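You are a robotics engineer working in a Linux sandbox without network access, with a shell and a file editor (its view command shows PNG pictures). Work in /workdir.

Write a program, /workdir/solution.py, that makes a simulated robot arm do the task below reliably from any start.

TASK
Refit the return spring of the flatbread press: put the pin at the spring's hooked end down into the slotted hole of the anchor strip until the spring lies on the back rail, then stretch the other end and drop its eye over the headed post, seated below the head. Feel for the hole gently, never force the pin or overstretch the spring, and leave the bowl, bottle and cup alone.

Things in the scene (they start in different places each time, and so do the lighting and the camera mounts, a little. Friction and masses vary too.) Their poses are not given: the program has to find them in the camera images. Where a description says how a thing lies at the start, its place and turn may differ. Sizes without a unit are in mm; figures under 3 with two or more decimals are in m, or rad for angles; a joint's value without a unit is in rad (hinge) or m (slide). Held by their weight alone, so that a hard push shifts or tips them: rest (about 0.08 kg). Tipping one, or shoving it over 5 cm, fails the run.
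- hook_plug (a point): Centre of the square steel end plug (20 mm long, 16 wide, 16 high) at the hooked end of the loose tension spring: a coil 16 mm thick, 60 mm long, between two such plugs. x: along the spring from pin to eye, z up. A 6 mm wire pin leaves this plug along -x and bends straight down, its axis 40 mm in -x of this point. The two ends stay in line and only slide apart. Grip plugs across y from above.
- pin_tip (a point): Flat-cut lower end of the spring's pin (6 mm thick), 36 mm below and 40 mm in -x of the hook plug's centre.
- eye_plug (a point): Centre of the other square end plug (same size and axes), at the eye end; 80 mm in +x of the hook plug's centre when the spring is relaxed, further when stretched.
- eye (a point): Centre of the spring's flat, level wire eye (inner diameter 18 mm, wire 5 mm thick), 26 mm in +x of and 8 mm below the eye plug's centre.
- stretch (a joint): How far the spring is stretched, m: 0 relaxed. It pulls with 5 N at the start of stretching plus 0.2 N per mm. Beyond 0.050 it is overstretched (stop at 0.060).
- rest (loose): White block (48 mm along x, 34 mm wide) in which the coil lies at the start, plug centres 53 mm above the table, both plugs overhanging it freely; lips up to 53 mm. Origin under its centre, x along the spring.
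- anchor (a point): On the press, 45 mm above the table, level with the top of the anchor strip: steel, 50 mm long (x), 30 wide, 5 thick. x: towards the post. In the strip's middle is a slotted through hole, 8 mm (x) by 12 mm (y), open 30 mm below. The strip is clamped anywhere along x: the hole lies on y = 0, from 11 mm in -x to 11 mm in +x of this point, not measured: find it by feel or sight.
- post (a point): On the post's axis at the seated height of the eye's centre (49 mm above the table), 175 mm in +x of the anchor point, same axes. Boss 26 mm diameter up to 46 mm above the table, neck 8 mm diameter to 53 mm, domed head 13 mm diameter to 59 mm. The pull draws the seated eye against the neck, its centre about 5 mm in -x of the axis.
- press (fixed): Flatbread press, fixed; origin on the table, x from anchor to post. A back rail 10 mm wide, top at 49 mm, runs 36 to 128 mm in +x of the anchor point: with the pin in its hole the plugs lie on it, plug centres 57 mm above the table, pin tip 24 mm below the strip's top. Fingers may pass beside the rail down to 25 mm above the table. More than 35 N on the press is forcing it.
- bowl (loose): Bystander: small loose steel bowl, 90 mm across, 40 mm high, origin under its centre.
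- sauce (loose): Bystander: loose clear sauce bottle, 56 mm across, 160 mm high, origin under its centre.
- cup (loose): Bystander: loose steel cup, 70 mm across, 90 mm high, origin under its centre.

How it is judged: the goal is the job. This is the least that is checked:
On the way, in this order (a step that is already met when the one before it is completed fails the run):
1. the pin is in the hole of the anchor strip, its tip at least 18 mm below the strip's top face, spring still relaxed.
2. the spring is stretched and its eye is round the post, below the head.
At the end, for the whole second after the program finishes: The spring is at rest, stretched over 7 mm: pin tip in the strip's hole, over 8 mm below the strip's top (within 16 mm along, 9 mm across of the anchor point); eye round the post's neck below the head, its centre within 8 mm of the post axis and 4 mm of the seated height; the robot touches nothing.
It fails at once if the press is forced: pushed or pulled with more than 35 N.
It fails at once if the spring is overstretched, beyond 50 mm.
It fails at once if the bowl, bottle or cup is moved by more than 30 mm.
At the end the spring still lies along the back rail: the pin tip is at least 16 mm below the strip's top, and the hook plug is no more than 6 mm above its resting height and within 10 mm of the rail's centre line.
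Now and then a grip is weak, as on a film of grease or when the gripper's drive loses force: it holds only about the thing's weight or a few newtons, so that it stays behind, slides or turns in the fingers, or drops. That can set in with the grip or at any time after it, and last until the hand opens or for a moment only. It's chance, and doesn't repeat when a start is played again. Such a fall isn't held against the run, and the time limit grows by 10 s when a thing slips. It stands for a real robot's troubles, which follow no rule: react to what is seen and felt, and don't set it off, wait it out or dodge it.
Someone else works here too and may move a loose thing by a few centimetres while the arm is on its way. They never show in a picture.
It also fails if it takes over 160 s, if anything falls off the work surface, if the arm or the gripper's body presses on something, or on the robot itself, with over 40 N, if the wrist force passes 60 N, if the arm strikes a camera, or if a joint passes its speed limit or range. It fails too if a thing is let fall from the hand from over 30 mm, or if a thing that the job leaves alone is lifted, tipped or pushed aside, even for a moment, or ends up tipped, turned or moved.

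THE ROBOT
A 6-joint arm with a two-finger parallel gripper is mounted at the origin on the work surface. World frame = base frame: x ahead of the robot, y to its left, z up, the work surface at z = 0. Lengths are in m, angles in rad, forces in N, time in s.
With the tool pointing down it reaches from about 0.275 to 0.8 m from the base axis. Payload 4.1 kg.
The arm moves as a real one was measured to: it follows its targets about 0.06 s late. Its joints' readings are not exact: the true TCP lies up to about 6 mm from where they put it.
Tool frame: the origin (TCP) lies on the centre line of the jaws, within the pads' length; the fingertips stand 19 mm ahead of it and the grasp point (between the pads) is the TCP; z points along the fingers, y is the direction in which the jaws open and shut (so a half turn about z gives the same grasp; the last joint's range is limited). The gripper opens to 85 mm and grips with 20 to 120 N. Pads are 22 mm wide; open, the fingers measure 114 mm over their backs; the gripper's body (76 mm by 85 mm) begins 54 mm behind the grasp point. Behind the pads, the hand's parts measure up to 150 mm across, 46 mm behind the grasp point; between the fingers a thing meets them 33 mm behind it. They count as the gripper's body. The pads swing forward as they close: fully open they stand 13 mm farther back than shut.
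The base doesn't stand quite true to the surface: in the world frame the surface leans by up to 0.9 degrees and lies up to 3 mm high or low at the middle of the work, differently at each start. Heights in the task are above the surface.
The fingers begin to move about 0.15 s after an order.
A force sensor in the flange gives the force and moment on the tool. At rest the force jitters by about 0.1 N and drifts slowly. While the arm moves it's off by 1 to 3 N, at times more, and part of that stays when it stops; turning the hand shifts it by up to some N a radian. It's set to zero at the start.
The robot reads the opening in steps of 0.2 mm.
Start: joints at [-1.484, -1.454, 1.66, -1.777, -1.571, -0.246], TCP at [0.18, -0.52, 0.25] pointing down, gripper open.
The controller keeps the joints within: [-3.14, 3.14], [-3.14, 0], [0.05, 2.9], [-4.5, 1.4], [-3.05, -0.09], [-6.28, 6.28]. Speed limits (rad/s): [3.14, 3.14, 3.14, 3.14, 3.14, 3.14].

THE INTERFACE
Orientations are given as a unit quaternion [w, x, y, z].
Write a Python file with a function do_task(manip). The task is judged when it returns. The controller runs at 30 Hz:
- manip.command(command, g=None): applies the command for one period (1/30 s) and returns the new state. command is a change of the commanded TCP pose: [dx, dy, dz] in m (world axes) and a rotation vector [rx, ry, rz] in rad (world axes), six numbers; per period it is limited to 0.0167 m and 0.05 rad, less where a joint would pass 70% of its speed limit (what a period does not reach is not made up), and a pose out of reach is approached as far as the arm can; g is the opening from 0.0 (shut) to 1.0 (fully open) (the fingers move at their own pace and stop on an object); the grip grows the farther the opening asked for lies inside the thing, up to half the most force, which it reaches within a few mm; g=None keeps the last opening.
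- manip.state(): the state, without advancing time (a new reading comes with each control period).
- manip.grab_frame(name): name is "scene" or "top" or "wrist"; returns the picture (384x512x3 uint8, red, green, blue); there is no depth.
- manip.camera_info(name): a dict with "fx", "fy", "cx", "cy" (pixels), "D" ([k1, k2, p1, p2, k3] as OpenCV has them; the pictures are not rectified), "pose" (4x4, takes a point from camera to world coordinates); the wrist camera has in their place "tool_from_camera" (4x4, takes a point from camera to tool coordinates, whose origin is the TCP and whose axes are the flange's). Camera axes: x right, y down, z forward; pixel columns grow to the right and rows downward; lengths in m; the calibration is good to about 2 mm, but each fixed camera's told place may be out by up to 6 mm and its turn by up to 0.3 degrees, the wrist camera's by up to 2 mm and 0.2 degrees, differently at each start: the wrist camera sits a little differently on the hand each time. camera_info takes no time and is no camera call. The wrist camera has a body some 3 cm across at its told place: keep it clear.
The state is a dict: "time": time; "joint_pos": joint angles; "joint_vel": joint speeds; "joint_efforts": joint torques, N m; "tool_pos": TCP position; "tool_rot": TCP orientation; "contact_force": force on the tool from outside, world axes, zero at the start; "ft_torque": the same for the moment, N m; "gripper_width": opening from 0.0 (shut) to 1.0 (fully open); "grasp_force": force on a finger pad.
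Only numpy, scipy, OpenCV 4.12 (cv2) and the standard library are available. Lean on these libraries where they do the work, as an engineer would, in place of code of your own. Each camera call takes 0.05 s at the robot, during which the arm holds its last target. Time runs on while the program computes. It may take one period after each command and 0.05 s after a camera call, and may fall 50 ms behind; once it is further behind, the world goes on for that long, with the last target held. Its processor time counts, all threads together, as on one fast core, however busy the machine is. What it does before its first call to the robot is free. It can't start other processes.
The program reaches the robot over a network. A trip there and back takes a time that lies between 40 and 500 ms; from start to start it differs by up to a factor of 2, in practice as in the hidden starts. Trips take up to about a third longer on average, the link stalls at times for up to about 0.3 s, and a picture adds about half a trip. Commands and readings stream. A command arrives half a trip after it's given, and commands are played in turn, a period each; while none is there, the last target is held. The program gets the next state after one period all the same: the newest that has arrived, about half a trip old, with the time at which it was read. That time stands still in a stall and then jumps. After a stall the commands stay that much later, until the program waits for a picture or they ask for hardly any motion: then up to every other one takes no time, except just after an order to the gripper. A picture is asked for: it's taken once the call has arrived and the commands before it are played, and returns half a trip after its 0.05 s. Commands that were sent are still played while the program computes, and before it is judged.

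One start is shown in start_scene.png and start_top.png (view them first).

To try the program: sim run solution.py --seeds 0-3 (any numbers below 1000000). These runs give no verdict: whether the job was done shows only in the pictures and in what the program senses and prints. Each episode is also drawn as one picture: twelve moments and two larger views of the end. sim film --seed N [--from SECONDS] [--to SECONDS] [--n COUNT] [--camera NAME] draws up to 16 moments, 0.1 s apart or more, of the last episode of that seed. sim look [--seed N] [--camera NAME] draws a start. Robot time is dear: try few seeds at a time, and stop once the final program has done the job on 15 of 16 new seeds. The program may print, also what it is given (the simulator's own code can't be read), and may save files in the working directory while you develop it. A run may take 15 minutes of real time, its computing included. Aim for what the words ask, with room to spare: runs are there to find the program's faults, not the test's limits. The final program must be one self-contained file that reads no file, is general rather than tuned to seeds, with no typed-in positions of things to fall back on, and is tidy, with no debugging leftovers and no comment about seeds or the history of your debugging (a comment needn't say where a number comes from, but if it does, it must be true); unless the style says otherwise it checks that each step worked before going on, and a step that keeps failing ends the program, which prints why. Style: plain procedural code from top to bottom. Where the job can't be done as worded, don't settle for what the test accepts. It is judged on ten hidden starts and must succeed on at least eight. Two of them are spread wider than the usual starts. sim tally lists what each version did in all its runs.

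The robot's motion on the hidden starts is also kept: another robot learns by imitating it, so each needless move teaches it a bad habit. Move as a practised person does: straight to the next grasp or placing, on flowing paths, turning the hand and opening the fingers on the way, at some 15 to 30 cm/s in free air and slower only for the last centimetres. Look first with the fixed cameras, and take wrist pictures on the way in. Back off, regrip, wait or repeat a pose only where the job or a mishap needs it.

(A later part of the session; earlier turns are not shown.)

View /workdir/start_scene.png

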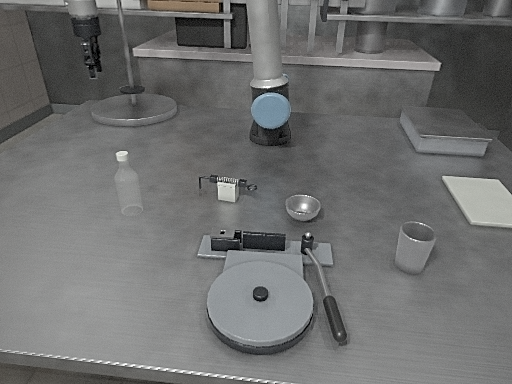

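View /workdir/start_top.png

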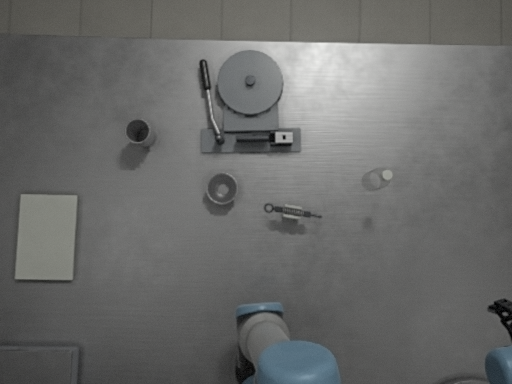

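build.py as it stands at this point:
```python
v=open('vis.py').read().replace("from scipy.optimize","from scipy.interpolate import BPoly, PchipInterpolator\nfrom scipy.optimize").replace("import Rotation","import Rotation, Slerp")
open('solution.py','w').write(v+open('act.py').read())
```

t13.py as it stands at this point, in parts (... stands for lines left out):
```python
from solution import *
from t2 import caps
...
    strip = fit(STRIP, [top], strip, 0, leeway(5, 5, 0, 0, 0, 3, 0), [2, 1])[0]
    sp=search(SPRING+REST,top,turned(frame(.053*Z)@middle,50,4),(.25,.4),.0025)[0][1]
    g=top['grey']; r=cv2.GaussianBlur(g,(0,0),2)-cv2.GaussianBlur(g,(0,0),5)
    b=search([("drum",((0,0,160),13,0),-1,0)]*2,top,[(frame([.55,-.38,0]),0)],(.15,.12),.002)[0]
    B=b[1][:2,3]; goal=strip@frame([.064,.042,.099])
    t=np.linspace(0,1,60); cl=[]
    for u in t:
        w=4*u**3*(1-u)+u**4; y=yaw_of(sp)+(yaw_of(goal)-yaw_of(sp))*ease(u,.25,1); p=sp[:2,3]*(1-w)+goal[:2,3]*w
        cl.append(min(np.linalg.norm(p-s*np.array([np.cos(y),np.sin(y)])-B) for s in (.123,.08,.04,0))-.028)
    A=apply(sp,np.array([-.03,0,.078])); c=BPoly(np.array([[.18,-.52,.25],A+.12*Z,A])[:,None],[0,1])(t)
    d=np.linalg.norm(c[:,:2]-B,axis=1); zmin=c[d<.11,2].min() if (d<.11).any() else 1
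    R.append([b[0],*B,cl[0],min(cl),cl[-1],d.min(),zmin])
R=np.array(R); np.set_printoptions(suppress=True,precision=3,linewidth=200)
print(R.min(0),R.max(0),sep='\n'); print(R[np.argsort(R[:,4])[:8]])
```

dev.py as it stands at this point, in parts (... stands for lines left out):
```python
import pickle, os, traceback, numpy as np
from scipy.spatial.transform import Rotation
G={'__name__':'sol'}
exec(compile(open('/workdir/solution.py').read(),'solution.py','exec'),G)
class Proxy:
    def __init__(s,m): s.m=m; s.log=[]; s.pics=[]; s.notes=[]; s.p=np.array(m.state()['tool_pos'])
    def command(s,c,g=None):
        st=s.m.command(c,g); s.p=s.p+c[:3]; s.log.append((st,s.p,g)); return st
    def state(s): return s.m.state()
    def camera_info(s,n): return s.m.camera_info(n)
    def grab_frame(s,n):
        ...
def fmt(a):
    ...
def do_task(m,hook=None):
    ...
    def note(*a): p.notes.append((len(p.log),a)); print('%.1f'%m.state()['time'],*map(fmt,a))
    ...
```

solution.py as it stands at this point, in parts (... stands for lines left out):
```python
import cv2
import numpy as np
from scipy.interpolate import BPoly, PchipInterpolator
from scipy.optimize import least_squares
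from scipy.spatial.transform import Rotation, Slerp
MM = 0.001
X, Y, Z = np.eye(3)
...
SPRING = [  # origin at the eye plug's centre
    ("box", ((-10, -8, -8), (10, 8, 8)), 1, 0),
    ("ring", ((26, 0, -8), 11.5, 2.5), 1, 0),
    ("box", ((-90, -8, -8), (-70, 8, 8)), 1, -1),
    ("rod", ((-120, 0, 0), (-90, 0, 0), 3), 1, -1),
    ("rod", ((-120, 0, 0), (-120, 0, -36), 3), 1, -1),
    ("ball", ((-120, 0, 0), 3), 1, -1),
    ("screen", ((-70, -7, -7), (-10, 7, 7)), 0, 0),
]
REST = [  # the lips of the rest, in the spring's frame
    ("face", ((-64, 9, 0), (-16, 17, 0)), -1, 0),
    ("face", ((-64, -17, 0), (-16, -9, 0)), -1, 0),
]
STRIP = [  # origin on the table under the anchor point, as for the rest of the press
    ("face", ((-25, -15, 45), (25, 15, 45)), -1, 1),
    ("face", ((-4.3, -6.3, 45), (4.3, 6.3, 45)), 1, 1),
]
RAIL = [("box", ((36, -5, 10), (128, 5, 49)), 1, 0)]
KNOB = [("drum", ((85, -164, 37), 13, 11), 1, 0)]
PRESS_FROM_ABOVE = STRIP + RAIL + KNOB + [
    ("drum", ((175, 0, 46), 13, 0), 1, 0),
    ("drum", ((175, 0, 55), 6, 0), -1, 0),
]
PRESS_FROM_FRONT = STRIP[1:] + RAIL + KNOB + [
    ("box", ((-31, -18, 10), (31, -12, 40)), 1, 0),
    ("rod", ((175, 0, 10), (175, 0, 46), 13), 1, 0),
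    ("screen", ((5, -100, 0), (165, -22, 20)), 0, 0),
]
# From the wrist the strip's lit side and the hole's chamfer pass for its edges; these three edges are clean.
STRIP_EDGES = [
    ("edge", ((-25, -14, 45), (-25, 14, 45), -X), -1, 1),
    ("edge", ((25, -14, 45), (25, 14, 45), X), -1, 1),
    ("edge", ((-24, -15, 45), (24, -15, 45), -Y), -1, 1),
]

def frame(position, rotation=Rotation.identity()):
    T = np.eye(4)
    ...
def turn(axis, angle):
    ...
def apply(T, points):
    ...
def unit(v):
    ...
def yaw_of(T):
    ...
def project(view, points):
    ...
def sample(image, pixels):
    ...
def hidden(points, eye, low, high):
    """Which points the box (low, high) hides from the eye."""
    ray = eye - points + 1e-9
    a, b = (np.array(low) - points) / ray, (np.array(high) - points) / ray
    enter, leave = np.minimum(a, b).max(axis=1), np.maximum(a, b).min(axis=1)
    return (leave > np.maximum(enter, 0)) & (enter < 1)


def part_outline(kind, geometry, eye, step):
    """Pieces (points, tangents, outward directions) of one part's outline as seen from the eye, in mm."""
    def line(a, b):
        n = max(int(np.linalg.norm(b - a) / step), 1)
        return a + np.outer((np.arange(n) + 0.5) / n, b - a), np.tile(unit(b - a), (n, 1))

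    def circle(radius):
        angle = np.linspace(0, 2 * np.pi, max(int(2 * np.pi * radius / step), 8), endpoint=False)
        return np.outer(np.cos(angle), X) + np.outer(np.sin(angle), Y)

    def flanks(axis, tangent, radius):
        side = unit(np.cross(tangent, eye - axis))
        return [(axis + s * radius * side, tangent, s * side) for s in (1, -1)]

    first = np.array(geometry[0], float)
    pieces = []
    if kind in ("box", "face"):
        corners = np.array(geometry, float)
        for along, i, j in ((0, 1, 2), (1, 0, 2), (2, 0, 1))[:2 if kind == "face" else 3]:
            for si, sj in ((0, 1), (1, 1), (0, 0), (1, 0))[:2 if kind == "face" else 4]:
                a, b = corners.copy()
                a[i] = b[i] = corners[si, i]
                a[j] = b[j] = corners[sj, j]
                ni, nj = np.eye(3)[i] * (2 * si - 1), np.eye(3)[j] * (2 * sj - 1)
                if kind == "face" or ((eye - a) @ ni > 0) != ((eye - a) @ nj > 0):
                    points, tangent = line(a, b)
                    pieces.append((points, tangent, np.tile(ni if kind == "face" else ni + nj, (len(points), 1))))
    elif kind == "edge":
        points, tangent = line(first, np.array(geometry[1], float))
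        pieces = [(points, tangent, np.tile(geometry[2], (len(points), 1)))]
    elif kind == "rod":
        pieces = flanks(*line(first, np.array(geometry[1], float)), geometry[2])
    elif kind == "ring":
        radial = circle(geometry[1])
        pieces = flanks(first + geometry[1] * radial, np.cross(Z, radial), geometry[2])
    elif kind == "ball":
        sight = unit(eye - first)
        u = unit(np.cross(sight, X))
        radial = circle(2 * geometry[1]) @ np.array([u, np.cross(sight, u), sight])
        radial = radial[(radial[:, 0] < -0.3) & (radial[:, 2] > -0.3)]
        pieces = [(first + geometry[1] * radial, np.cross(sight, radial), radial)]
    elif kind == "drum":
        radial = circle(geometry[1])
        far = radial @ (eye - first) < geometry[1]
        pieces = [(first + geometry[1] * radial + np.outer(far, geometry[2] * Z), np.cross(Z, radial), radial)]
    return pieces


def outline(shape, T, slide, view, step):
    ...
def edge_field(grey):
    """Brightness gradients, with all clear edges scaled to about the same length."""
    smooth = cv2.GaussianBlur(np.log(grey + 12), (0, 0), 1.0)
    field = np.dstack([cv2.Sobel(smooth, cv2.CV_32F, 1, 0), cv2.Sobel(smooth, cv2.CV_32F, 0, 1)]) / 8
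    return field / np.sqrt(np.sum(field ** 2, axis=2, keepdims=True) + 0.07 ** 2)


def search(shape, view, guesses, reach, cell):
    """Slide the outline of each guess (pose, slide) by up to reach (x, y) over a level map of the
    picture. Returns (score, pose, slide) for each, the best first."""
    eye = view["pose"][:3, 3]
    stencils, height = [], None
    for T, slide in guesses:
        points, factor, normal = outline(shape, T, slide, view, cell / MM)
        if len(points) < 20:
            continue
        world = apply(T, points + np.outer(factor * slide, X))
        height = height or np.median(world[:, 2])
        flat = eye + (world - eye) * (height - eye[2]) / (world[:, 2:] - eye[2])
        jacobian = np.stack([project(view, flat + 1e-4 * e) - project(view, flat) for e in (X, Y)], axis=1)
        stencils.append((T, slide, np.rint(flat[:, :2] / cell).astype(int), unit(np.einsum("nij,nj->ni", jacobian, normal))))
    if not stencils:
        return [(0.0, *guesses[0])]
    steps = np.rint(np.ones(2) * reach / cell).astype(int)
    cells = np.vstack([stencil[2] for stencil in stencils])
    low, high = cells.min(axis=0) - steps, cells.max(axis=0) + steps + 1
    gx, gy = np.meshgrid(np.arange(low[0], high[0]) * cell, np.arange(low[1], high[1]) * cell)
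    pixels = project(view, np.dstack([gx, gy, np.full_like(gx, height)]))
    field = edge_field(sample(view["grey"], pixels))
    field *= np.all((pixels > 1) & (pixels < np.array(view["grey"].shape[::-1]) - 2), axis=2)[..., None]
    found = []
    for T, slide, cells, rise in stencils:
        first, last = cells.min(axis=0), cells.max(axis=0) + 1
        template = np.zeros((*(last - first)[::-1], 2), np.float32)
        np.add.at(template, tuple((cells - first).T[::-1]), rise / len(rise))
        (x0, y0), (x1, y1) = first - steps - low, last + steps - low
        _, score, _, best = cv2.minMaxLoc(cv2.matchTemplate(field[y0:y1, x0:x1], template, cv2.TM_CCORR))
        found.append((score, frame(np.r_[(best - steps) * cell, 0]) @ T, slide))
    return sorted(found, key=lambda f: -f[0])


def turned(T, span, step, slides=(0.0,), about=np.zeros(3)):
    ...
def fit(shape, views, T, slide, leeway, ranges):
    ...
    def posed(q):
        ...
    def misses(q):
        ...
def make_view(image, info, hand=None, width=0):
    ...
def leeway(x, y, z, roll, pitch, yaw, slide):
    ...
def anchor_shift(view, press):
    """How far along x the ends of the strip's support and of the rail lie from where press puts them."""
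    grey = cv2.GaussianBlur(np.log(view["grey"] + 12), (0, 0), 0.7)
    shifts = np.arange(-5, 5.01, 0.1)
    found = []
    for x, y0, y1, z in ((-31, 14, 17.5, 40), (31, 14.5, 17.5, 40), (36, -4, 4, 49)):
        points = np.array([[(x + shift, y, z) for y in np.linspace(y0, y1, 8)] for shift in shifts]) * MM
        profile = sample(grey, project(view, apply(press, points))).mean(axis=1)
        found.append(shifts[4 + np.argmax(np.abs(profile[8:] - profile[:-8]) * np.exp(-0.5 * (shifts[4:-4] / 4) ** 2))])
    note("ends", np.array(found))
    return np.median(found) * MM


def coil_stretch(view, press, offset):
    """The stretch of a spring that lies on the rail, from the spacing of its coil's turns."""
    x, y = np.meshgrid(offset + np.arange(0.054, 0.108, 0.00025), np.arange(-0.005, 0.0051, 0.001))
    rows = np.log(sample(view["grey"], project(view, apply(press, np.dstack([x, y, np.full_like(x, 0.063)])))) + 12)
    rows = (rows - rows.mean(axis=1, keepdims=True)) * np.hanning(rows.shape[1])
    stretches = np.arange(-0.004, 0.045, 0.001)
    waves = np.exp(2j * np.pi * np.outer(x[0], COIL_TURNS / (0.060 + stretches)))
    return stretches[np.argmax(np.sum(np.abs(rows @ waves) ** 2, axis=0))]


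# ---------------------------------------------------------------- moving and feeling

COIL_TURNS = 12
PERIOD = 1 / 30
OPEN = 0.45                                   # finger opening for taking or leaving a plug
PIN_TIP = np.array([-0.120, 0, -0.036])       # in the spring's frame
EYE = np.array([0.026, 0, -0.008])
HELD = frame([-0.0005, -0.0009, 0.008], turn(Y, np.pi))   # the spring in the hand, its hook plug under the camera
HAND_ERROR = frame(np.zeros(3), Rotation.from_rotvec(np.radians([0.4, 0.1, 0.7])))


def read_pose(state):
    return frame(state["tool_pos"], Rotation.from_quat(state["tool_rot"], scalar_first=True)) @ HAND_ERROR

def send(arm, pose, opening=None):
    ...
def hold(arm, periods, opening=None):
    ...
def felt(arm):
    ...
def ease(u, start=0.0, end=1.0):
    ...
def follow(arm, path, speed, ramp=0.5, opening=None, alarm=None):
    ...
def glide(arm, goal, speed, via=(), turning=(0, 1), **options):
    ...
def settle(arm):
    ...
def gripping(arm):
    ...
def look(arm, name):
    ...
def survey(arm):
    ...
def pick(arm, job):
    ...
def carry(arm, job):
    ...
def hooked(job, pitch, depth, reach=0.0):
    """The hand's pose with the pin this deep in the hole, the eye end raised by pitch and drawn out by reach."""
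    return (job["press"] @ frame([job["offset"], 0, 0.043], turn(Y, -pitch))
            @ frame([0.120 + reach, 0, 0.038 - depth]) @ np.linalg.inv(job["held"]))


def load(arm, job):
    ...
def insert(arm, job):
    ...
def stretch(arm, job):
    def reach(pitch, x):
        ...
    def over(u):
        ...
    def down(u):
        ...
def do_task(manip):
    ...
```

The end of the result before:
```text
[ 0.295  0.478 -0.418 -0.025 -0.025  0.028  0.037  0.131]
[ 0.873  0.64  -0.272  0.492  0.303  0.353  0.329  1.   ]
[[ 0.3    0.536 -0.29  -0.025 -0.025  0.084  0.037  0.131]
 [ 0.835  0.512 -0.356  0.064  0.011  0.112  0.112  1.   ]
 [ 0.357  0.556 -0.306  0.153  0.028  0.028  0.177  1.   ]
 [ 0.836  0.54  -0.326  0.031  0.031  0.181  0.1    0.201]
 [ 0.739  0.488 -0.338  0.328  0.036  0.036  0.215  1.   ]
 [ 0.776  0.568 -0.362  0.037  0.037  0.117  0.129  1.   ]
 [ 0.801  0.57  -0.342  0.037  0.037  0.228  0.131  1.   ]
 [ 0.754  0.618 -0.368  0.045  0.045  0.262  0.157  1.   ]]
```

```bash
cd /workdir; python - <<'E'
s=open('t13.py').read()
s=s.replace("p=sp[:2,3]*(1-w)+goal[:2,3]*w","ax=strip[:2,0]; p=sp[:2,3]*(1-w)+goal[:2,3]*w+6*u*u*(1-u)**2*ax*np.clip(.8*(goal[:2,3]-sp[:2,3])@ax,0,.12)").replace("ease(u,.25,1)","ease(u,.35,1)")
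open('t13.py','w').write(s)
E
python t13.py
```

```text
[ 0.295  0.478 -0.418 -0.025 -0.026  0.028  0.037  0.131]
[ 0.873  0.64  -0.272  0.492  0.303  0.353  0.329  1.   ]
[[ 0.3    0.536 -0.29  -0.025 -0.026  0.084  0.037  0.131]
 [ 0.357  0.556 -0.306  0.153  0.028  0.028  0.177  1.   ]
 [ 0.836  0.54  -0.326  0.031  0.031  0.181  0.1    0.201]
 [ 0.739  0.488 -0.338  0.328  0.036  0.036  0.215  1.   ]
 [ 0.776  0.568 -0.362  0.037  0.037  0.117  0.129  1.   ]
 [ 0.801  0.57  -0.342  0.037  0.037  0.228  0.131  1.   ]
 [ 0.835  0.512 -0.356  0.064  0.038  0.112  0.112  1.   ]
 [ 0.754  0.618 -0.368  0.045  0.045  0.262  0.157  1.   ]]
```

```bash
cd /workdir; cat > src.py <<'E'
"""Refit the return spring of the flatbread press.

The spring is taken by its eye plug, with the wrist camera over its hook plug, and that one grip does
the whole job: pin into the hole, spring down onto the rail, stretch, eye over the post.
Things are found by matching the outlines of their known shapes to the edges in the pictures.
Poses are 4x4 matrices and lengths are in m, except in the tables of shapes, which are in mm.
"""
import cv2
import numpy as np
from scipy.interpolate import BPoly, PchipInterpolator
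from scipy.optimize import least_squares
from scipy.spatial.transform import Rotation, Slerp

MM = 0.001
X, Y, Z = np.eye(3)


# ---------------------------------------------------------------- geometry

def frame(position, rotation=Rotation.identity()):
    T = np.eye(4)
    T[:3, :3], T[:3, 3] = rotation.as_matrix(), position
    return T


def turn(axis, angle):
    return Rotation.from_rotvec(axis * angle)


def swing(point, axis, angle):
    """A turn about an axis through the given point."""
    return frame(point, turn(axis, angle)) @ frame(-point)


def apply(T, points):
    return points @ T[:3, :3].T + T[:3, 3]


def unit(v):
    return v / (np.linalg.norm(v, axis=-1, keepdims=True) + 1e-12)


def yaw_of(T):
    return np.arctan2(T[1, 0], T[0, 0])


def pitch_of(T):
    """How steeply the x axis rises: for the spring, how far its pin end droops."""
    return np.arcsin(T[2, 0])


def upright(T, pitch=0.0):
    """T's place and heading, with no roll and the given pitch."""
    return frame(T[:3, 3], turn(Z, yaw_of(T)) * turn(Y, -pitch))


def ease(u, start=0.0, end=1.0):
    u = np.clip((u - start) / (end - start), 0, 1)
    return u * u * (3 - 2 * u)


# ---------------------------------------------------------------- the things and the robot

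# A shape is a list of parts (kind, geometry, shade, slides). Shade is +1 for a part darker than what
# lies round it and -1 for a lighter one. A part that slides moves along x with the strip's offset.
# A screen has no outline of its own but hides what is behind it.
SPRING = [  # origin at the eye plug's centre
    ("box", ((-10, -8, -8), (10, 8, 8)), 1, 0),
    ("ring", ((26, 0, -8), 11.5, 2.5), 1, 0),
    ("box", ((-90, -8, -8), (-70, 8, 8)), 1, 0),
    ("rod", ((-120, 0, 0), (-90, 0, 0), 3), 1, 0),
    ("rod", ((-120, 0, 0), (-120, 0, -36), 3), 1, 0),
    ("ball", ((-120, 0, 0), 3), 1, 0),
    ("screen", ((-70, -7, -7), (-10, 7, 7)), 0, 0),
]
REST = [  # its two lips, in the frame of a spring that lies in it
    ("face", ((-64, 9, 0), (-16, 17, 0)), -1, 0),
    ("face", ((-64, -17, 0), (-16, -9, 0)), -1, 0),
]
STRIP = [  # origin on the table under the anchor point, as for all parts of the press
    ("face", ((-25, -15, 45), (25, 15, 45)), -1, 1),
    ("face", ((-4.3, -6.3, 45), (4.3, 6.3, 45)), 1, 1),
]
STRIP_EDGES = [  # from close by, the strip's lit side and the hole's chamfer would falsify the other edges
    ("edge", ((-25, -14, 45), (-25, 14, 45), -X), -1, 1),
    ("edge", ((25, -14, 45), (25, 14, 45), X), -1, 1),
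    ("edge", ((-24, -15, 45), (24, -15, 45), -Y), -1, 1),
]
RAIL_AND_KNOB = [
    ("box", ((36, -5, 10), (128, 5, 49)), 1, 0),
    ("drum", ((85, -164, 37), 13, 11), 1, 0),
]
PRESS_FROM_ABOVE = STRIP + RAIL_AND_KNOB + [
    ("drum", ((175, 0, 46), 13, 0), 1, 0),
    ("drum", ((175, 0, 55), 6, 0), -1, 0),
]
PRESS_FROM_FRONT = RAIL_AND_KNOB + [
    ("box", ((-31, -18, 10), (31, -12, 40)), 1, 0),
    ("rod", ((175, 0, 10), (175, 0, 46), 13), 1, 0),
    ("screen", ((5, -100, 0), (165, -22, 20)), 0, 0),
]
PRESS_FOOTPRINT = [(-70, 15, 40), (250, 15, 40), (250, -270, 40), (-70, -270, 40)]
PRESS_ENDS = [(-31, 14, 17.5, 40), (31, 14.5, 17.5, 40), (36, -4, 4, 49)]   # of support and rail: x, y from, y to, z

PIN_TIP = np.array([-0.120, 0, -0.036])   # in the spring's frame
EYE = np.array([0.026, 0, -0.008])
COIL_TURNS = 12
REST_HEIGHT = 0.053                       # of the plug centres
POST = 0.175                              # x of the post on the press
PIN_DEPTH = 0.024                         # of the tip below the strip's top when the spring lies on the rail

PERIOD = 1 / 30
OPEN = 0.45                               # finger opening for taking or leaving a plug
HELD = frame([0.0, -0.0009, 0.008], turn(Y, np.pi))   # the spring in the hand's frame
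HAND_ERROR = frame(np.zeros(3), Rotation.from_rotvec(np.radians([0.4, 0.1, 0.7])))   # camera and hand against the readings
ARM_STIFFNESS = 9000                      # N/m, along the spring
TOUCH_STIFFNESS = 3600                    # N/m, of the held spring's hook plug on the rail
ATTEMPTS = 6


# ---------------------------------------------------------------- seeing

def project(view, points):
    p = apply(np.linalg.inv(view["pose"]), points)
    u = p[..., :2] / np.maximum(p[..., 2:], 0.01)
    u = u * (1 + view["D"][0] * np.sum(u * u, axis=-1, keepdims=True))
    return u * [view["fx"], view["fy"]] + [view["cx"], view["cy"]]


def sample(image, pixels):
    return cv2.remap(image, pixels.astype(np.float32), None, cv2.INTER_LINEAR, borderMode=cv2.BORDER_REPLICATE)


def in_picture(view, pixels, margin):
    return np.all((pixels > margin) & (pixels < np.array(view["grey"].shape[::-1]) - 1 - margin), axis=-1)


def make_view(image, info, hand=None, opening=0.0):
    """A grey picture with its camera. Its screens are boxes (world to box, low, high) that block the sight."""
    view = dict(info, grey=cv2.cvtColor(image, cv2.COLOR_RGB2GRAY).astype(np.float32), screens=[])
    if hand is not None:
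        view["pose"] = hand @ info["tool_from_camera"]
        inner = opening * 42.5 - 1.5
        for side in (1, -1):
            pad = (-13, side * inner, -40), (13, side * (inner + 20), 21)
            links = (-21, side * inner, -60), (21, side * 75, -12)
            view["screens"] += [(np.linalg.inv(hand), np.minimum(*box), np.maximum(*box)) for box in (pad, links)]
    return view


def hidden(points, eye, low, high):
    """Which points the box (low, high) hides from the eye."""
    ray = eye - points + 1e-9
    a, b = (np.array(low) - points) / ray, (np.array(high) - points) / ray
    enter, leave = np.minimum(a, b).max(axis=1), np.maximum(a, b).min(axis=1)
    return (leave > np.maximum(enter, 0)) & (enter < 1)


def part_outline(kind, geometry, eye, step):
    """Pieces (points, tangents, outward directions) of one part's outline as seen from the eye, in mm."""
    def line(a, b, outward=Z):
        n = max(int(np.linalg.norm(b - a) / step), 1)
        return a + np.outer((np.arange(n) + 0.5) / n, b - a), np.tile(unit(b - a), (n, 1)), np.tile(outward, (n, 1))

    def circle(radius):
        angle = np.linspace(0, 2 * np.pi, max(int(2 * np.pi * radius / step), 8), endpoint=False)
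        return np.outer(np.cos(angle), X) + np.outer(np.sin(angle), Y)

    def flanks(axis, tangent, radius):
        side = unit(np.cross(tangent, eye - axis))
        return [(axis + s * radius * side, tangent, s * side) for s in (1, -1)]

    first, second = np.array(geometry[0], float), np.array(geometry[1], float)
    pieces = []
    if kind in ("box", "face"):
        for i, j in ((1, 2), (0, 2), (0, 1))[:2 if kind == "face" else 3]:
            for high_i, high_j in ((0, 1), (1, 1), (0, 0), (1, 0))[:2 if kind == "face" else 4]:
                a, b = first.copy(), second.copy()
                a[i] = b[i] = geometry[high_i][i]
                a[j] = b[j] = geometry[high_j][j]
                face_i, face_j = np.eye(3)[i] * (2 * high_i - 1), np.eye(3)[j] * (2 * high_j - 1)
                if kind == "face":
                    pieces.append(line(a, b, face_i))
                elif ((eye - a) @ face_i > 0) != ((eye - a) @ face_j > 0):
                    pieces.append(line(a, b, face_i + face_j))
    elif kind == "edge":
        pieces = [line(first, second, geometry[2])]
    elif kind == "rod":
        pieces = flanks(*line(first, second)[:2], geometry[2])
    elif kind == "ring":
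        radial = circle(second)
        pieces = flanks(first + second * radial, np.cross(Z, radial), geometry[2])
    elif kind == "ball":   # only its free side, at the bend of the wire
        sight = unit(eye - first)
        across = unit(np.cross(sight, X))
        radial = circle(2 * second) @ np.array([across, np.cross(sight, across), sight])
        radial = radial[(radial[:, 0] < -0.3) & (radial[:, 2] > -0.3)]
        pieces = [(first + second * radial, np.cross(sight, radial), radial)]
    elif kind == "drum":
        radial = circle(second)
        far = radial @ (eye - first) < second
        pieces = [(first + second * radial + np.outer(far, geometry[2] * Z), np.cross(Z, radial), radial)]
    return pieces


def outline(shape, T, offset, view, step):
    """The shape's visible outline: points in its own frame, which of them slide, and the
    directions in the picture in which the brightness should rise across them."""
    camera = view["pose"][:3, 3]
    eye, slid = apply(np.linalg.inv(T), camera) / MM, offset / MM * X
    rows = np.vstack([np.c_[points, tangent, outward * shade, np.tile([slides, index], (len(points), 1))]
                      for index, (kind, geometry, shade, slides) in enumerate(shape)
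                      for points, tangent, outward in part_outline(kind, geometry, eye - slides * slid, step)])
    points, tangent, rise, slides, part = rows[:, :3], rows[:, 3:6], rows[:, 6:9], rows[:, 9], rows[:, 10]
    placed = points + np.outer(slides, slid)
    world = apply(T, placed * MM)
    pixels = project(view, world)
    seen = in_picture(view, pixels, 4)
    for index, (kind, geometry, _, _) in enumerate(shape):
        if kind in ("box", "screen"):
            seen &= ~hidden(placed, eye, *geometry) | (part == index)
    for to_box, low, high in view["screens"]:
        seen &= ~hidden(apply(to_box, world) / MM, apply(to_box, camera) / MM, low, high)
    along, across = (project(view, world + 1e-4 * v @ T[:3, :3].T) - pixels for v in (tangent, rise))
    normal = unit(along[:, ::-1] * [1, -1])
    normal *= np.sign(np.sum(normal * across, axis=1, keepdims=True))
    return points[seen] * MM, slides[seen], normal[seen]


def edge_field(grey):
    """Brightness gradients, with all clear edges scaled to about the same length."""
    smooth = cv2.GaussianBlur(np.log(grey + 12), (0, 0), 1.0)
    field = np.dstack([cv2.Sobel(smooth, cv2.CV_32F, 1, 0), cv2.Sobel(smooth, cv2.CV_32F, 0, 1)]) / 8
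    return field / np.sqrt(np.sum(field ** 2, axis=2, keepdims=True) + 0.07 ** 2)


def turned(T, span, step, about=np.zeros(3), offset=0.0):
    """Guesses for search: T turned either way about the upright through one of its points, in degrees."""
    return [(swing(apply(T, about), Z, angle) @ T, offset) for angle in np.radians(np.arange(-span, span + 0.01, step))]


def search(shape, view, guesses, reach, cell):
    """Shift the outline of each guess (pose, offset) by up to reach in x and y over a level map of the
    picture. Returns the best score (at most 1), with its pose and offset."""
    camera = view["pose"][:3, 3]
    best, stencils, height = (0.0, *guesses[0]), [], None
    for T, offset in guesses:
        points, slides, normal = outline(shape, T, offset, view, cell / MM)
        if len(points) < 20:
            continue
        world = apply(T, points + np.outer(slides * offset, X))
        height = height or np.median(world[:, 2])
        flat = camera + (world - camera) * (height - camera[2]) / (world[:, 2:] - camera[2])
        jacobian = np.stack([project(view, flat + 1e-4 * axis) - project(view, flat) for axis in (X, Y)], axis=1)
        stencils.append((T, offset, np.rint(flat[:, :2] / cell).astype(int), unit(np.einsum("nij,nj->ni", jacobian, normal))))
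    if not stencils:
        return best
    steps = np.rint(np.ones(2) * reach / cell).astype(int)
    cells = np.vstack([stencil[2] for stencil in stencils])
    low, high = cells.min(axis=0) - steps, cells.max(axis=0) + steps + 1
    x, y = np.meshgrid(np.arange(low[0], high[0]) * cell, np.arange(low[1], high[1]) * cell)
    pixels = project(view, np.dstack([x, y, np.full_like(x, height)]))
    field = edge_field(sample(view["grey"], pixels)) * in_picture(view, pixels, 1)[..., None]
    for T, offset, cells, rise in stencils:
        first, last = cells.min(axis=0), cells.max(axis=0) + 1
        template = np.zeros((*(last - first)[::-1], 2), np.float32)
        np.add.at(template, tuple((cells - first).T[::-1]), rise / len(rise))
        (x0, y0), (x1, y1) = first - steps - low, last + steps - low
        _, score, _, spot = cv2.minMaxLoc(cv2.matchTemplate(field[y0:y1, x0:x1], template, cv2.TM_CCORR))
        if score > best[0]:
            best = score, frame(np.r_[(spot - steps) * cell, 0]) @ T, offset
    return best


def fit(shape, view, T, leeway, ranges, offset=0.0, offset_leeway=0.0):
    """Pull the shape's outline onto the edges in the picture. leeway says how far T may be off in its own
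    frame (x, y, z in mm; roll, pitch, yaw in degrees), ranges how many pixels each pass looks to either side.
    Returns the share of the outline that lies on an edge, the pose and the offset."""
    scale = np.r_[np.array(leeway[:3]) * MM, np.radians(leeway[3:]), offset_leeway]
    smooth = cv2.GaussianBlur(view["grey"], (0, 0), 0.7)

    def posed(q):
        change = q * scale
        return T @ frame(change[:3], Rotation.from_rotvec(change[3:6])), offset + change[6]

    def drawn(q):
        pose, slid = posed(q)
        return project(view, apply(pose, points + np.outer(slides * slid, X)))

    def misses(q):
        return np.sum((drawn(q) - edges) * normal, axis=1)

    q = np.zeros(7)
    for reach in ranges:
        points, slides, normal = outline(shape, *posed(q), view, 1.5)
        if len(points) < 20:
            return 0.0, T, offset
        steps = np.arange(-reach - 1, reach + 1.01, 0.25)
        profile = sample(smooth, drawn(q)[:, None] + steps[:, None] * normal[:, None])
        rise = (profile[:, 4:] - profile[:, :-4]) / (profile.mean(axis=1, keepdims=True) + 12)
        steps = steps[2:-2]
        peak = np.argmax(rise[:, 1:-1] * np.exp(-0.5 * (steps[1:-1] / reach) ** 2), axis=1) + 1
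        strength = rise[np.arange(len(peak)), peak]
        bump = np.clip(rise - 0.5 * strength[:, None], 0, None) * (np.abs(steps - steps[peak, None]) <= 1) + 1e-9
        edges = drawn(q) + (bump @ steps / bump.sum(axis=1))[:, None] * normal
        weights = np.clip(strength / 0.12, 0, 1)
        for _ in range(2):
            trust = weights / np.sqrt(1 + (misses(q) / (0.25 * reach)) ** 2)
            q = least_squares(lambda v: np.r_[trust * misses(v), v], q, method="lm", max_nfev=24).x
    return np.mean((np.abs(misses(q)) < 1.0) & (weights > 0.3)), *posed(q)


def anchor_shift(view, press):
    """How far along x the ends of the strip's support and of the rail lie from where press puts them."""
    grey = cv2.GaussianBlur(np.log(view["grey"] + 12), (0, 0), 0.7)
    shifts = np.arange(-6, 6.01, 0.1)
    found = []
    for x, y0, y1, z in PRESS_ENDS:
        points = np.array([[(x + shift, y, z) for y in np.linspace(y0, y1, 8)] for shift in shifts]) * MM
        profile = sample(grey, project(view, apply(press, points))).mean(axis=1)
        contrast = np.abs(profile[8:] - profile[:-8]) * np.exp(-0.5 * (shifts[4:-4] / 4) ** 2)
        found.append(shifts[4 + np.argmax(contrast)])
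    note("ends", np.array(found))
    return np.median(found) * MM


def coil_stretch(view, press, offset):
    """The stretch of a spring that lies on the rail, from the spacing of its coil's turns."""
    x, y = np.meshgrid(offset + np.arange(0.054, 0.108, 0.00025), np.arange(-0.005, 0.0051, 0.001))
    rows = np.log(sample(view["grey"], project(view, apply(press, np.dstack([x, y, np.full_like(x, 0.063)])))) + 12)
    rows = (rows - rows.mean(axis=1, keepdims=True)) * np.hanning(rows.shape[1])
    stretches = np.arange(-0.004, 0.045, 0.001)
    waves = np.exp(2j * np.pi * np.outer(x[0], COIL_TURNS / (0.060 + stretches)))
    return stretches[np.argmax(np.sum(np.abs(rows @ waves) ** 2, axis=0))]


def spring_in_hand(view, hand, held):
    """The pose of the gripped spring, which may have turned or slid between the pads; None if it isn't seen."""
    leeway = (3, 3, 3, 0.2, 2, 0.2)
    share, spring, _ = fit(SPRING, view, hand @ held, leeway, [10, 4, 2, 1.5])
    if share < 0.6:
        guesses = [(hand @ held @ frame(np.zeros(3), turn(Y, -droop)), 0.0) for droop in np.radians(np.arange(-15, 90, 3))]
        guess = search(SPRING, view, guesses, 0.008, 0.001)[1]
        share, spring, _ = max((share, spring, 0), fit(SPRING, view, guess, leeway, [6, 3, 2, 1.5]), key=lambda f: f[0])
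    note("in hand", np.linalg.inv(hand @ HELD) @ spring, share)
    return spring if share > 0.45 else None


# ---------------------------------------------------------------- moving and feeling

def read_pose(state):
    return frame(state["tool_pos"], Rotation.from_quat(state["tool_rot"], scalar_first=True)) @ HAND_ERROR


def send(arm, pose, opening=None):
    spin = Rotation.from_matrix(pose[:3, :3] @ arm["pose"][:3, :3].T).as_rotvec()
    state = arm["manip"].command(np.r_[pose[:3, 3] - arm["pose"][:3, 3], spin], opening)
    arm["pose"] = pose
    if state["time"] > arm["states"][-1]["time"]:
        arm["states"].append(state)


def hold(arm, periods, opening=None):
    for _ in range(periods):
        send(arm, arm["pose"], opening)


def recent(arm, key):
    return np.array([state[key] for state in arm["states"][-3:]])


def felt(arm):
    return recent(arm, "contact_force").mean(axis=0)


def load(arm, job):
    """The force on the hand beyond the spring's weight, in the press's axes."""
    return job["press"][:3, :3].T @ (felt(arm) - job["tare"])


def plug_in_hand(arm):
    return 0.011 < arm["states"][-1]["gripper_width"] * 0.085 < 0.019


def grip_firm(arm):
    return plug_in_hand(arm) and recent(arm, "grasp_force").max() > 15


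def follow(arm, path, speed, ramp=0.5, opening=None, alarm=None):
    """Run along path(0..1), easing in and out over ramp seconds. If alarm() comes true, brake and return False."""
    u = np.linspace(0, 1, 41)
    poses = np.array([path(v) for v in u])
    moves = np.linalg.norm(np.diff(poses[:, :3, 3], axis=0), axis=1)
    turns = Rotation.from_matrix(poses[1:, :3, :3] @ poses[:-1, :3, :3].transpose(0, 2, 1)).magnitude()
    length = np.r_[0, np.cumsum(np.hypot(moves, 0.25 * turns) + 1e-9)]
    progress = PchipInterpolator(length / length[-1], u)
    pace = np.convolve(np.ones(int(length[-1] / speed / PERIOD) + 1), np.hanning(int(ramp / PERIOD) + 2)[1:-1])
    done = 0.0
    for step in pace / pace.sum():
        if alarm and alarm():
            for share in (0.75, 0.5, 0.25):
                done = min(done + share * step, 1)
                send(arm, path(progress(done)))
            return False
        done = min(done + step, 1)
        send(arm, path(progress(done)), opening)
    return True


def glide(arm, goal, speed, via=(), turning=(0, 1), **options):
    """Move to the goal pose on a Bezier curve whose control points are via, turning over the given part of it."""
    curve = BPoly(np.array([arm["pose"][:3, 3], *via, goal[:3, 3]])[:, None], [0, 1])
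    spin = Slerp([0, 1], Rotation.from_matrix([arm["pose"][:3, :3], goal[:3, :3]]))
    return follow(arm, lambda u: frame(curve(u), spin(ease(u, *turning))), speed, **options)


def settle(arm):
    """Hold until the readings, which come a network trip late, have caught up with the last command."""
    due = arm["states"][-1]["time"] + arm["trip"]
    for _ in range(45):
        places = recent(arm, "tool_pos")
        near = np.linalg.norm(places[-1] - arm["pose"][:3, 3]) < 0.0005 + np.linalg.norm(felt(arm)) / 7000
        if arm["states"][-1]["time"] >= due and near and np.ptp(places, axis=0).max() < 0.00015:
            return
        hold(arm, 1)


def look(arm, name):
    manip = arm["manip"]
    hold(arm, 2 if name == "wrist" else 0)
    asked = manip.state()["time"]
    image = manip.grab_frame(name)
    state = manip.state()
    arm["states"].append(state)
    if asked > 0:
        arm["trip"] = min(arm["trip"], (state["time"] - asked - 0.05) / 1.5)
    if name == "wrist":
        return make_view(image, manip.camera_info(name), read_pose(state), state["gripper_width"])
    return make_view(image, manip.camera_info(name))


def take(arm, spring):
    """Come down on the eye plug and grip it. If that fails, the fingers are open again."""
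    goal = spring @ np.linalg.inv(HELD)
    free = felt(arm)
    if glide(arm, goal, 0.16, via=[goal[:3, 3] + 0.045 * Z], turning=(0, 0.7), ramp=0.6,
             alarm=lambda: np.linalg.norm(felt(arm) - free) > 10):
        for _ in range(40):
            hold(arm, 1, 0.0)
            if grip_firm(arm):
                return True
        hold(arm, 9, OPEN)
    return False


def hooked(job, pitch, depth=PIN_DEPTH, reach=0.0):
    """The hand's pose with the pin this deep in the hole, the eye end raised by pitch and drawn out by reach."""
    hole = job["press"] @ frame([job["offset"], 0, 0.043], turn(Y, -pitch))
    return hole @ frame([reach, 0, 0.002 - depth] - PIN_TIP) @ np.linalg.inv(job["held"])


def laying_pitch(job):
    """The eye end's pitch for laying the spring down. It is a little up, so that the hook plug, where
    the grip yields, meets the rail first; and further up if the eye would land on the post's head."""
    gap = POST - job["offset"] - 0.159
    return max(0.035, (0.0055 + np.sqrt(max(0.009 ** 2 - gap ** 2, 0))) / 0.157)


# ---------------------------------------------------------------- the steps; each returns where the spring is

def survey(arm):
    """Find the press and the spring with the fixed cameras."""
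    top, scene = look(arm, "top"), look(arm, "scene")
    ahead, table = frame([0.55, 0, 0], turn(Z, np.pi / 2)), (0.25, 0.4)
    score, strip, _ = search(STRIP, top, turned(ahead, 60, 6), table, 0.003)
    if score < 0.55:
        raise RuntimeError("the anchor strip is not to be seen")
    strip = fit(STRIP, top, strip, (5, 5, 0, 0, 0, 3), [2, 1])[1]

    # Shadows mislead from above, so the heading is taken from the front.
    front = search(PRESS_FROM_FRONT, scene, turned(strip, 10, 2), 0.03, 0.002)[1]
    front = fit(PRESS_FROM_FRONT, scene, front, (5, 5, 3, 0.2, 0.2, 3), [3, 2, 1])[1]
    strip = frame(strip[:3, 3], turn(Z, yaw_of(front)))
    guesses = [(strip @ frame(-offset * X), offset) for offset in np.arange(-12, 13, 2) * MM]
    _, press, offset = search(PRESS_FROM_ABOVE, top, guesses, 0.002, 0.002)
    _, press, offset = fit(PRESS_FROM_ABOVE, top, press, (10, 5, 0, 0, 0, 0.2), [1.5, 1, 1], offset, 0.01)
    second = fit(PRESS_FROM_FRONT + STRIP[1:], scene, front, (5, 5, 3, 0.2, 0.2, 3), [1.5, 1, 1], offset, 0.01)[2]
    note("press", press, offset * 1e3, second * 1e3, score, arm["trip"])
    press, offset = press @ frame((offset - second) / 2 * X), (offset + second) / 2

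    # Rail and handle look much like the spring, so the press is blurred out.
    corners = project(top, apply(press, np.array(PRESS_FOOTPRINT) * MM)).astype(np.int32)
    mask = cv2.GaussianBlur(cv2.fillPoly(np.zeros_like(top["grey"]), [corners], 1), (0, 0), 2)
    top["grey"] += mask * (cv2.blur(top["grey"], (25, 25)) - top["grey"])
    score, spring, _ = search(SPRING + REST, top, turned(frame(REST_HEIGHT * Z) @ ahead, 100, 4), table, 0.0025)
    note("spring", spring, score)
    if score < 0.3:
        raise RuntimeError("the spring is not to be seen")
    return {"press": press, "offset": offset, "rest": spring, "touched": False}


def pick(arm, job):
    """Look at the spring from just above, since the rest may have been moved, and take it."""
    for _ in range(3):
        goal = job["rest"] @ frame([-0.03, 0, 0.075]) @ np.linalg.inv(HELD)
        start = arm["pose"][:3, 3]
        arch = min(0.12, 0.4 * np.linalg.norm((goal[:3, 3] - start)[:2]))
        via = [start + 0.06 * Z] * int(start[2] < 0.11) + [goal[:3, 3] + arch * Z]
        glide(arm, goal, 0.29, via=via, turning=(0.1, 1), ramp=0.7, opening=OPEN)
        view = look(arm, "wrist")
        shape, pitches, tilt = (SPRING, (0, 0.14, -0.14), 4) if job["touched"] else (SPRING + REST, (0,), 0.3)
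        guesses = [guess for pitch in pitches for guess in turned(upright(job["rest"], pitch), 28, 4, about=-0.04 * X)]
        score, spring, _ = search(shape, view, guesses, 0.07, 0.002)
        share, spring, _ = fit(SPRING, view, spring, (4, 4, 5, 0.3, tilt, 2), [6, 3, 1.5])
        note("A", spring, score, share)
        if score < 0.35:
            continue
        moved = np.linalg.norm(apply(spring, -0.04 * X) - apply(job["rest"], -0.04 * X))
        job["rest"] = upright(spring)
        if moved < 0.025 and share > 0.5:
            if not job["touched"]:
                job["press"][2, 3] = spring[2, 3] - REST_HEIGHT
            job["held"], job["touched"] = HELD, True
            pitch = pitch_of(spring) if abs(pitch_of(spring)) > 0.05 else 0.0
            return "in the hand" if take(arm, upright(spring, pitch)) else "on the rest"
    raise RuntimeError("the spring is not lying on its rest, and it can't be taken from anywhere else")


def carry(arm, job):
    """Bring the spring beside the strip, where one picture shows both its hook plug and the hole."""
    press, offset = job["press"], job["offset"]
    goal = press @ frame([offset + 0.064, 0.042, 0.099]) @ np.linalg.inv(job["held"])
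    start, end = arm["pose"][:3, 3], goal[:3, 3]
    lifted = start + max(end[2] + 0.025 - start[2], 0) * Z
    # Drawing away lengthwise first keeps the pin from sweeping what stands beside it.
    drawn = lifted + 0.005 * Z + press[:3, 0] * np.clip(0.8 * (end - start) @ press[:3, 0], 0, 0.12)
    if not glide(arm, goal, 0.25, via=[lifted, drawn, end + 0.02 * Z], turning=(0.35, 1), ramp=0.6,
                 alarm=lambda: not grip_firm(arm)):
        return "loose in the hand"
    view = look(arm, "wrist")
    spring = spring_in_hand(view, arm["pose"], job["held"])
    if spring is None or not grip_firm(arm) or abs(pitch_of(spring)) > 0.06:
        return "loose in the hand"
    job["held"] = np.linalg.inv(arm["pose"]) @ spring

    view["screens"].append((np.linalg.inv(spring), (-125, -9, -9), (10, 9, 9)))
    score, found, _ = search(STRIP, view, turned(upright(press), 2, 2, offset=offset), 0.025, 0.001)
    share, found, _ = fit(STRIP_EDGES, view, found, (3, 3, 4, 0.2, 0.2, 2), [7, 3, 1.5], offset)
    if score < 0.5 or share < 0.6:
        raise RuntimeError("the anchor strip is not to be seen from the wrist")
    shift = anchor_shift(view, found)
    # A spring that hasn't slipped shows the table's lean, less its own sag. The bright strip looks a little near.
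    lean = pitch_of(spring) - 0.005
    lean = np.clip(lean, -0.016, 0.016) if job["held"][2, 0] ** 2 < 0.025 ** 2 else 0.0
    job["press"] = found @ swing(offset * X + 0.045 * Z, Y, -lean) @ frame([shift, 0, -0.0015])
    job["offset"] = offset - shift
    note("C press", job["press"], job["offset"] * 1e3, score, share)
    hold(arm, 2)
    job["tare"] = felt(arm)
    return "beside the hole"


def enter_hole(arm, job):
    """Dip the pin 3 mm into the hole. If it meets the strip instead, slide it along until it drops in."""
    pitch = laying_pitch(job)
    goal = hooked(job, pitch, 0.003)
    above = goal[:3, 3] + 0.018 * Z
    if not glide(arm, goal, 0.10, via=[above, above, goal[:3, 3] + 0.012 * Z], turning=(0, 0.7), ramp=0.7,
                 alarm=lambda: not grip_firm(arm) or np.linalg.norm(load(arm, job)) > 8):
        return "loose in the hand"
    for along in (0.0, 0.0016, -0.0016, 0.0032, -0.0032):
        if along:
            glide(arm, hooked(job, pitch, 0.003, along), 0.008, ramp=0.3)
        settle(arm)
        note("touch", along * 1e3, load(arm, job), pitch)
        if not grip_firm(arm):
            return "loose in the hand"
        if load(arm, job)[2] < 1.3:
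            job["press"], job["depth"] = job["press"] @ frame(along * X), 0.003
            return "in the hole"
    return "in the hand"


def lay_on_rail(arm, job):
    """Lower the pin, creeping over the last millimetres, until the rail is felt; that fixes the press's height."""
    pitch = laying_pitch(job)
    contact = PIN_DEPTH + pitch * max(0.036 - job["offset"], 0.030)
    creep = min(0.002 / (arm["trip"] + 0.12), 0.008)
    speed = 0.0
    while load(arm, job)[2] < 2.0 and job["depth"] < contact + 0.006 and grip_firm(arm):
        braking = np.sqrt(creep ** 2 + 0.16 * max(contact - 0.0015 - job["depth"], 0))
        speed = min(speed + 0.2 * PERIOD, 0.045, braking)
        job["depth"] += speed * PERIOD
        send(arm, hooked(job, pitch, job["depth"]))
    push = load(arm, job)[2]
    behind = recent(arm, "tool_pos")[:, 2].mean() - arm["pose"][2, 3]
    lower = job["depth"] - behind - push / TOUCH_STIFFNESS - contact
    note("rail", lower * 1e3, load(arm, job), behind * 1e3)
    if push < 2.0:
        return "out of hand" if job["depth"] > 0.012 else "loose in the hand"
    if lower < -0.006:
        return "in the hand"
    job["press"], job["depth"] = job["press"] @ frame(-lower * Z), job["depth"] - lower
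    return "on the rail"


def stretch(arm, job):
    """Raise the eye, draw it over the post, feel that it clears the head and lower it round the neck."""
    high, feeling, seated = 0.105, 0.058, 0.002   # pitches with the eye above the head, round its tip, round the neck
    target = POST

    def drawn(pitch, x):
        eye = apply(np.linalg.inv(job["press"]) @ hooked(job, pitch) @ job["held"], EYE)
        reach = (x - eye[0]) / np.cos(pitch)
        return reach + (5 + 200 * reach) / ARM_STIFFNESS

    def over(u):
        first = laying_pitch(job)
        pitch = first + (high - first) * ease(u, 0, 0.45) + (feeling - high) * ease(u, 0.72, 1)
        depth = job["depth"] + (PIN_DEPTH - job["depth"]) * ease(u, 0, 0.3)
        return hooked(job, pitch, depth, drawn(pitch, target) * ease(u, 0.25, 0.8))

    def down(u):
        pitch = feeling + (seated - feeling) * ease(u, 0, 0.7)
        return hooked(job, pitch, PIN_DEPTH, drawn(pitch, target - 0.0035 * ease(u, 0.65, 1)))

    follow(arm, over, 0.07, alarm=lambda: not grip_firm(arm) or np.linalg.norm(load(arm, job)) > 25)
    for _ in range(4):
        settle(arm)
        pull = 4.6 + 200 * drawn(feeling, target)
        bump = load(arm, job) + pull * np.array([1, 0, 0.12])
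        note("post", bump, pull)
        if not grip_firm(arm) or (bump[0] > 0.6 * pull and bump[2] < 4):
            return "out of hand"
        if bump[2] < 3:
            follow(arm, down, 0.03, ramp=0.4, alarm=lambda: np.linalg.norm(load(arm, job)) > 22)
            settle(arm)
            bump = load(arm, job) + pull * np.array([1, 0, 0.12])
            note("seat", bump)
            if bump[2] < 10:
                return "out of hand"
        # The eye has met the head, which pushes it the way it has to go.
        step = 0.002 * (unit(bump[:2]) if np.linalg.norm(bump[:2]) > 1.5 else X[:2])
        target = np.clip(target + step[0], POST - 0.006, POST + 0.006)
        job["press"] = job["press"] @ swing(job["offset"] * X, Z, step[1] / POST)
        glide(arm, hooked(job, feeling, PIN_DEPTH, drawn(feeling, target)), 0.03, via=[arm["pose"][:3, 3] + 0.012 * Z])
    glide(arm, hooked(job, high, PIN_DEPTH, drawn(high, target)), 0.04)
    glide(arm, hooked(job, high), 0.05)
    raise RuntimeError("the eye does not go over the post's head")


def let_go(arm, job):
    """Open the hand, rise and see whether the spring stays stretched by itself."""
    hold(arm, 9, OPEN)
    goal = job["press"] @ frame([0.115, 0, 0.135]) @ np.linalg.inv(HELD)
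    glide(arm, goal, 0.18, via=[arm["pose"][:3, 3] + 0.05 * Z])
    job["view"] = look(arm, "wrist")
    seen, wanted = coil_stretch(job["view"], job["press"], job["offset"]), POST - 0.152 - job["offset"]
    note("D", seen * 1e3, wanted * 1e3)
    return "on the post" if abs(seen - wanted) < 0.006 else "slack on the press"


def regrip(arm, job):
    """Take the eye plug of a spring that has slipped from the fingers with its pin in the hole."""
    guesses = [guess for pitch in (0, 0.09, -0.09)
               for guess in turned(hooked(job, pitch) @ job["held"], 24, 3, about=PIN_TIP)]
    score, spring, _ = search(SPRING, job["view"], guesses, 0.005, 0.001)
    share, spring, _ = fit(SPRING, job["view"], spring, (3, 3, 1, 2, 1.5, 2), [5, 3, 1.5])
    note("R", np.linalg.inv(job["press"]) @ spring, score, share)
    if score < 0.3 or share < 0.4:
        raise RuntimeError("the spring has slipped and is not lying on the press where it can be taken again")
    job["held"] = HELD
    if not take(arm, upright(spring, pitch_of(spring))):
        return "out of hand"
    job["depth"] = PIN_DEPTH - 0.004
    glide(arm, hooked(job, laying_pitch(job), job["depth"]), 0.04, via=[arm["pose"][:3, 3] + 0.006 * Z])
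    settle(arm)
    return "in the hole"


def recover(arm, job):
    """Lift a spring that has turned in the fingers. If it keeps its angle the grip is sound and the hand
    will make up for it; if it hangs, lay it back on the rest to be taken afresh."""
    settle(arm)
    if not plug_in_hand(arm):
        return "on the rest"
    hover = job["rest"] @ frame(0.135 * Z) @ np.linalg.inv(HELD)
    start = arm["pose"][:3, 3]
    lifted = start + (hover[2, 3] + 0.02 - start[2]) * Z
    glide(arm, frame(lifted - 0.02 * Z, turn(Z, yaw_of(arm["pose"])) * turn(X, np.pi)), 0.12, ramp=0.7)
    spring = spring_in_hand(look(arm, "wrist"), arm["pose"], HELD)
    if not plug_in_hand(arm):
        return "on the rest"
    if spring is not None and grip_firm(arm) and abs(pitch_of(spring)) < 0.75:
        job["held"] = np.linalg.inv(arm["pose"]) @ spring
        return "in the hand"

    glide(arm, hover, 0.15, ramp=0.8)
    view = look(arm, "wrist")
    score, rest, _ = search(REST, view, turned(job["rest"], 28, 4, about=-0.04 * X), 0.05, 0.0015)
    note("rest", np.linalg.inv(job["rest"]) @ rest, score)
    if score > 0.45:
        job["rest"] = upright(fit(REST, view, rest, (3, 3, 0, 0, 0, 3), [4, 2, 1.5])[1])

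    # The pin's tip is stood on the table beyond the rest, and the hand swings about it down to the rest's height.
    def arc(u):
        angle = (1 - u) * np.radians(85) + u * np.arcsin(REST_HEIGHT / 0.125)
        place = [-0.113 - 0.007 * ease(u, 0.8, 1) + 0.125 * np.cos(angle) + 0.007 * ease(u, 0.8, 1), 0, 0.125 * np.sin(angle) - REST_HEIGHT + 0.001]
        return job["rest"] @ frame(place) @ np.linalg.inv(HELD)

    glide(arm, arc(0), 0.12, via=[arc(0)[:3, 3] + 0.07 * Z], ramp=0.7)
    follow(arm, arc, 0.09, ramp=0.8)
    hold(arm, 9, OPEN)
    return "on the rest"


def do_task(manip):
    cv2.setNumThreads(1)
    arm = {"manip": manip, "states": [manip.state()], "pose": read_pose(manip.state()), "trip": 0.6}
    try:
        job = survey(arm)
        spring = "on the rest"
        for _ in range(ATTEMPTS):
            if spring == "on the rest":
                spring = pick(arm, job)
            if spring == "in the hand":
                spring = carry(arm, job)
            if spring == "beside the hole":
                spring = enter_hole(arm, job)
            if spring == "in the hole":
                spring = lay_on_rail(arm, job)
            if spring == "on the rail":
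                spring = stretch(arm, job)
            if spring == "out of hand":
                spring = let_go(arm, job)
            if spring == "on the post":
                print("The spring is refitted.")
                return
            print(f"Setback: the spring is {spring}.")
            if spring == "loose in the hand":
                spring = recover(arm, job)
            elif spring == "slack on the press":
                spring = regrip(arm, job)
        raise RuntimeError(f"the spring is still not fitted after {ATTEMPTS} attempts")
    except RuntimeError as reason:
        print(f"Stopped: {reason}.")
E
cat > build.py <<'E'
s=open('src.py').read()
open('solution.py','w').write(''.join(l for l in s.splitlines(True) if not l.strip().startswith('note(')))
E
sed -i "s#/workdir/solution.py').read(),'solution.py'#/workdir/src.py').read(),'src.py'#" dev.py
python build.py; sim run dev.py --seeds 17,18,20,21 | grep -v "drawn" | cut -c1-150
```

```text
seed 17: ran (21.19 s, 0.72 s of it while the program computed)
  peaks (forces smoothed over 0.04 s; joint_speed as a share of its limit): {'wrist_N': 12.25, 'joint_speed': 0.25}
  printed:
    1.5 press <(628.42 -80.52 0.00)|(0.00 0.00 86.02)> -4.71 -4.43 0.811 0.45
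    1.9 spring <(437.50 -150.00 53.00)|(0.00 0.00 98.00)> 0.575
    5.3 A <(445.27 -150.66 52.02)|(-0.13 -0.13 98.49)> 0.689 0.763
    9.9 in hand <(-0.61 -0.26 -0.86)|(-0.05 -1.71 0.06)> 0.721
    9.9 ends (1.60 1.40 2.10)
    9.9 C press <(637.00 -79.79 0.37)|(-0.00 -0.01 85.57)> -6.17 0.893 0.985
    12.2 touch 0 (0.09 -0.40 0.60) 0.035
    13.8 rail -1.3 (0.13 0.26 2.07) 2.18
    15.9 post (0.65 -0.50 -0.05) 12
    17.5 seat (2.24 0.08 5.25)
    19.6 D 29 29.2
    The spring is refitted.
    run_388172
seed 18: ran (22.47 s, 0.71 s of it while the program computed)
  peaks (forces smoothed over 0.04 s; joint_speed as a share of its limit): {'wrist_N': 8.9, 'joint_speed': 0.29}
  printed:
    1.7 press <(622.43 -20.15 0.00)|(0.00 0.00 75.92)> 11 10.3 0.886 0.567
    2.1 spring <(535.00 -135.00 53.00)|(0.00 0.00 94.00)> 0.656
    5.8 A <(536.47 -132.66 55.11)|(-0.22 -0.30 93.90)> 0.763 0.825
    10.3 in hand <(-0.48 0.18 -0.31)|(-0.05 -1.03 0.03)> 0.783
    10.4 ends (3.40 0.40 -1.30)
    10.4 C press <(622.87 -15.22 3.99)|(-0.01 -0.76 75.94)> 10.2 0.936 1
    12.6 touch 0 (0.39 0.23 -0.05) 0.079
    15.4 rail 1.92 (0.32 0.35 2.11) 1.98
    17.1 post (0.69 -0.21 -0.19) 8.68
    18.7 seat (1.70 0.21 3.68)
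    20.9 D 13 12.8
    The spring is refitted.
    run_403699
seed 20: ran (22.04 s, 0.75 s of it while the program computed)
  peaks (forces smoothed over 0.04 s; joint_speed as a share of its limit): {'wrist_N': 11.42, 'joint_speed': 0.26}
  printed:
    1.7 press <(652.80 -44.20 0.00)|(0.00 0.00 90.94)> -2.7 -2.75 0.857 0.528
    2.0 spring <(470.00 -45.00 53.00)|(0.00 0.00 114.00)> 0.652
    5.7 A <(471.11 -35.36 54.01)|(-0.13 -0.01 112.54)> 0.756 0.851
    10.1 in hand <(-0.40 0.06 -0.73)|(-0.06 -0.19 0.04)> 0.839
    10.2 ends (-1.10 -0.50 -0.30)
    10.2 C press <(653.49 -36.75 1.94)|(-0.00 0.11 91.33)> -2.22 0.919 1
    12.5 touch 0 (-0.03 0.08 -0.00) 0.035
    14.7 rail 0.547 (0.25 0.20 2.01) 2.21
    16.7 post (0.24 -0.37 -0.01) 11.2
    18.3 seat (1.23 -0.16 0.39)
    20.4 D 25 25.2
    The spring is refitted.
    run_376115
seed 21: ran (21.73 s, 0.85 s of it while the program computed)
  peaks (forces smoothed over 0.04 s; joint_speed as a share of its limit): {'wrist_N': 10.75, 'joint_speed': 0.23}
  printed:
    1.6 press <(629.27 -56.28 0.00)|(0.00 0.00 76.39)> 4.93 3.28 0.868 0.5
    2.0 spring <(540.00 90.00 53.00)|(0.00 0.00 106.00)> 0.646
    6.2 A <(532.01 88.93 53.30)|(0.10 0.07 106.93)> 0.68 0.878
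    10.6 in hand <(-0.22 -0.11 1.22)|(0.01 2.14 0.06)> 0.605
    10.6 ends (2.10 1.30 1.90)
    10.6 C press <(624.54 -55.47 -0.10)|(0.00 0.00 76.47)> 2.2 0.949 1
    12.8 touch 0 (0.06 0.34 0.31) 0.035
    14.1 rail -4.83 (0.24 0.23 3.29) 4.08
    16.1 post (0.66 -0.20 0.59) 10.3
    17.8 seat (7.03 -1.28 1.07)
    20.0 D -1 20.8
    Setback: the spring is slack on the press.
    20.2 R <(117.28 27.56 67.70)|(0.46 -4.94 14.90)> 0.296 0.444
    Stopped: the spring has slipped and is not lying on the press where it can be taken again.
    run_430751
4 run
```

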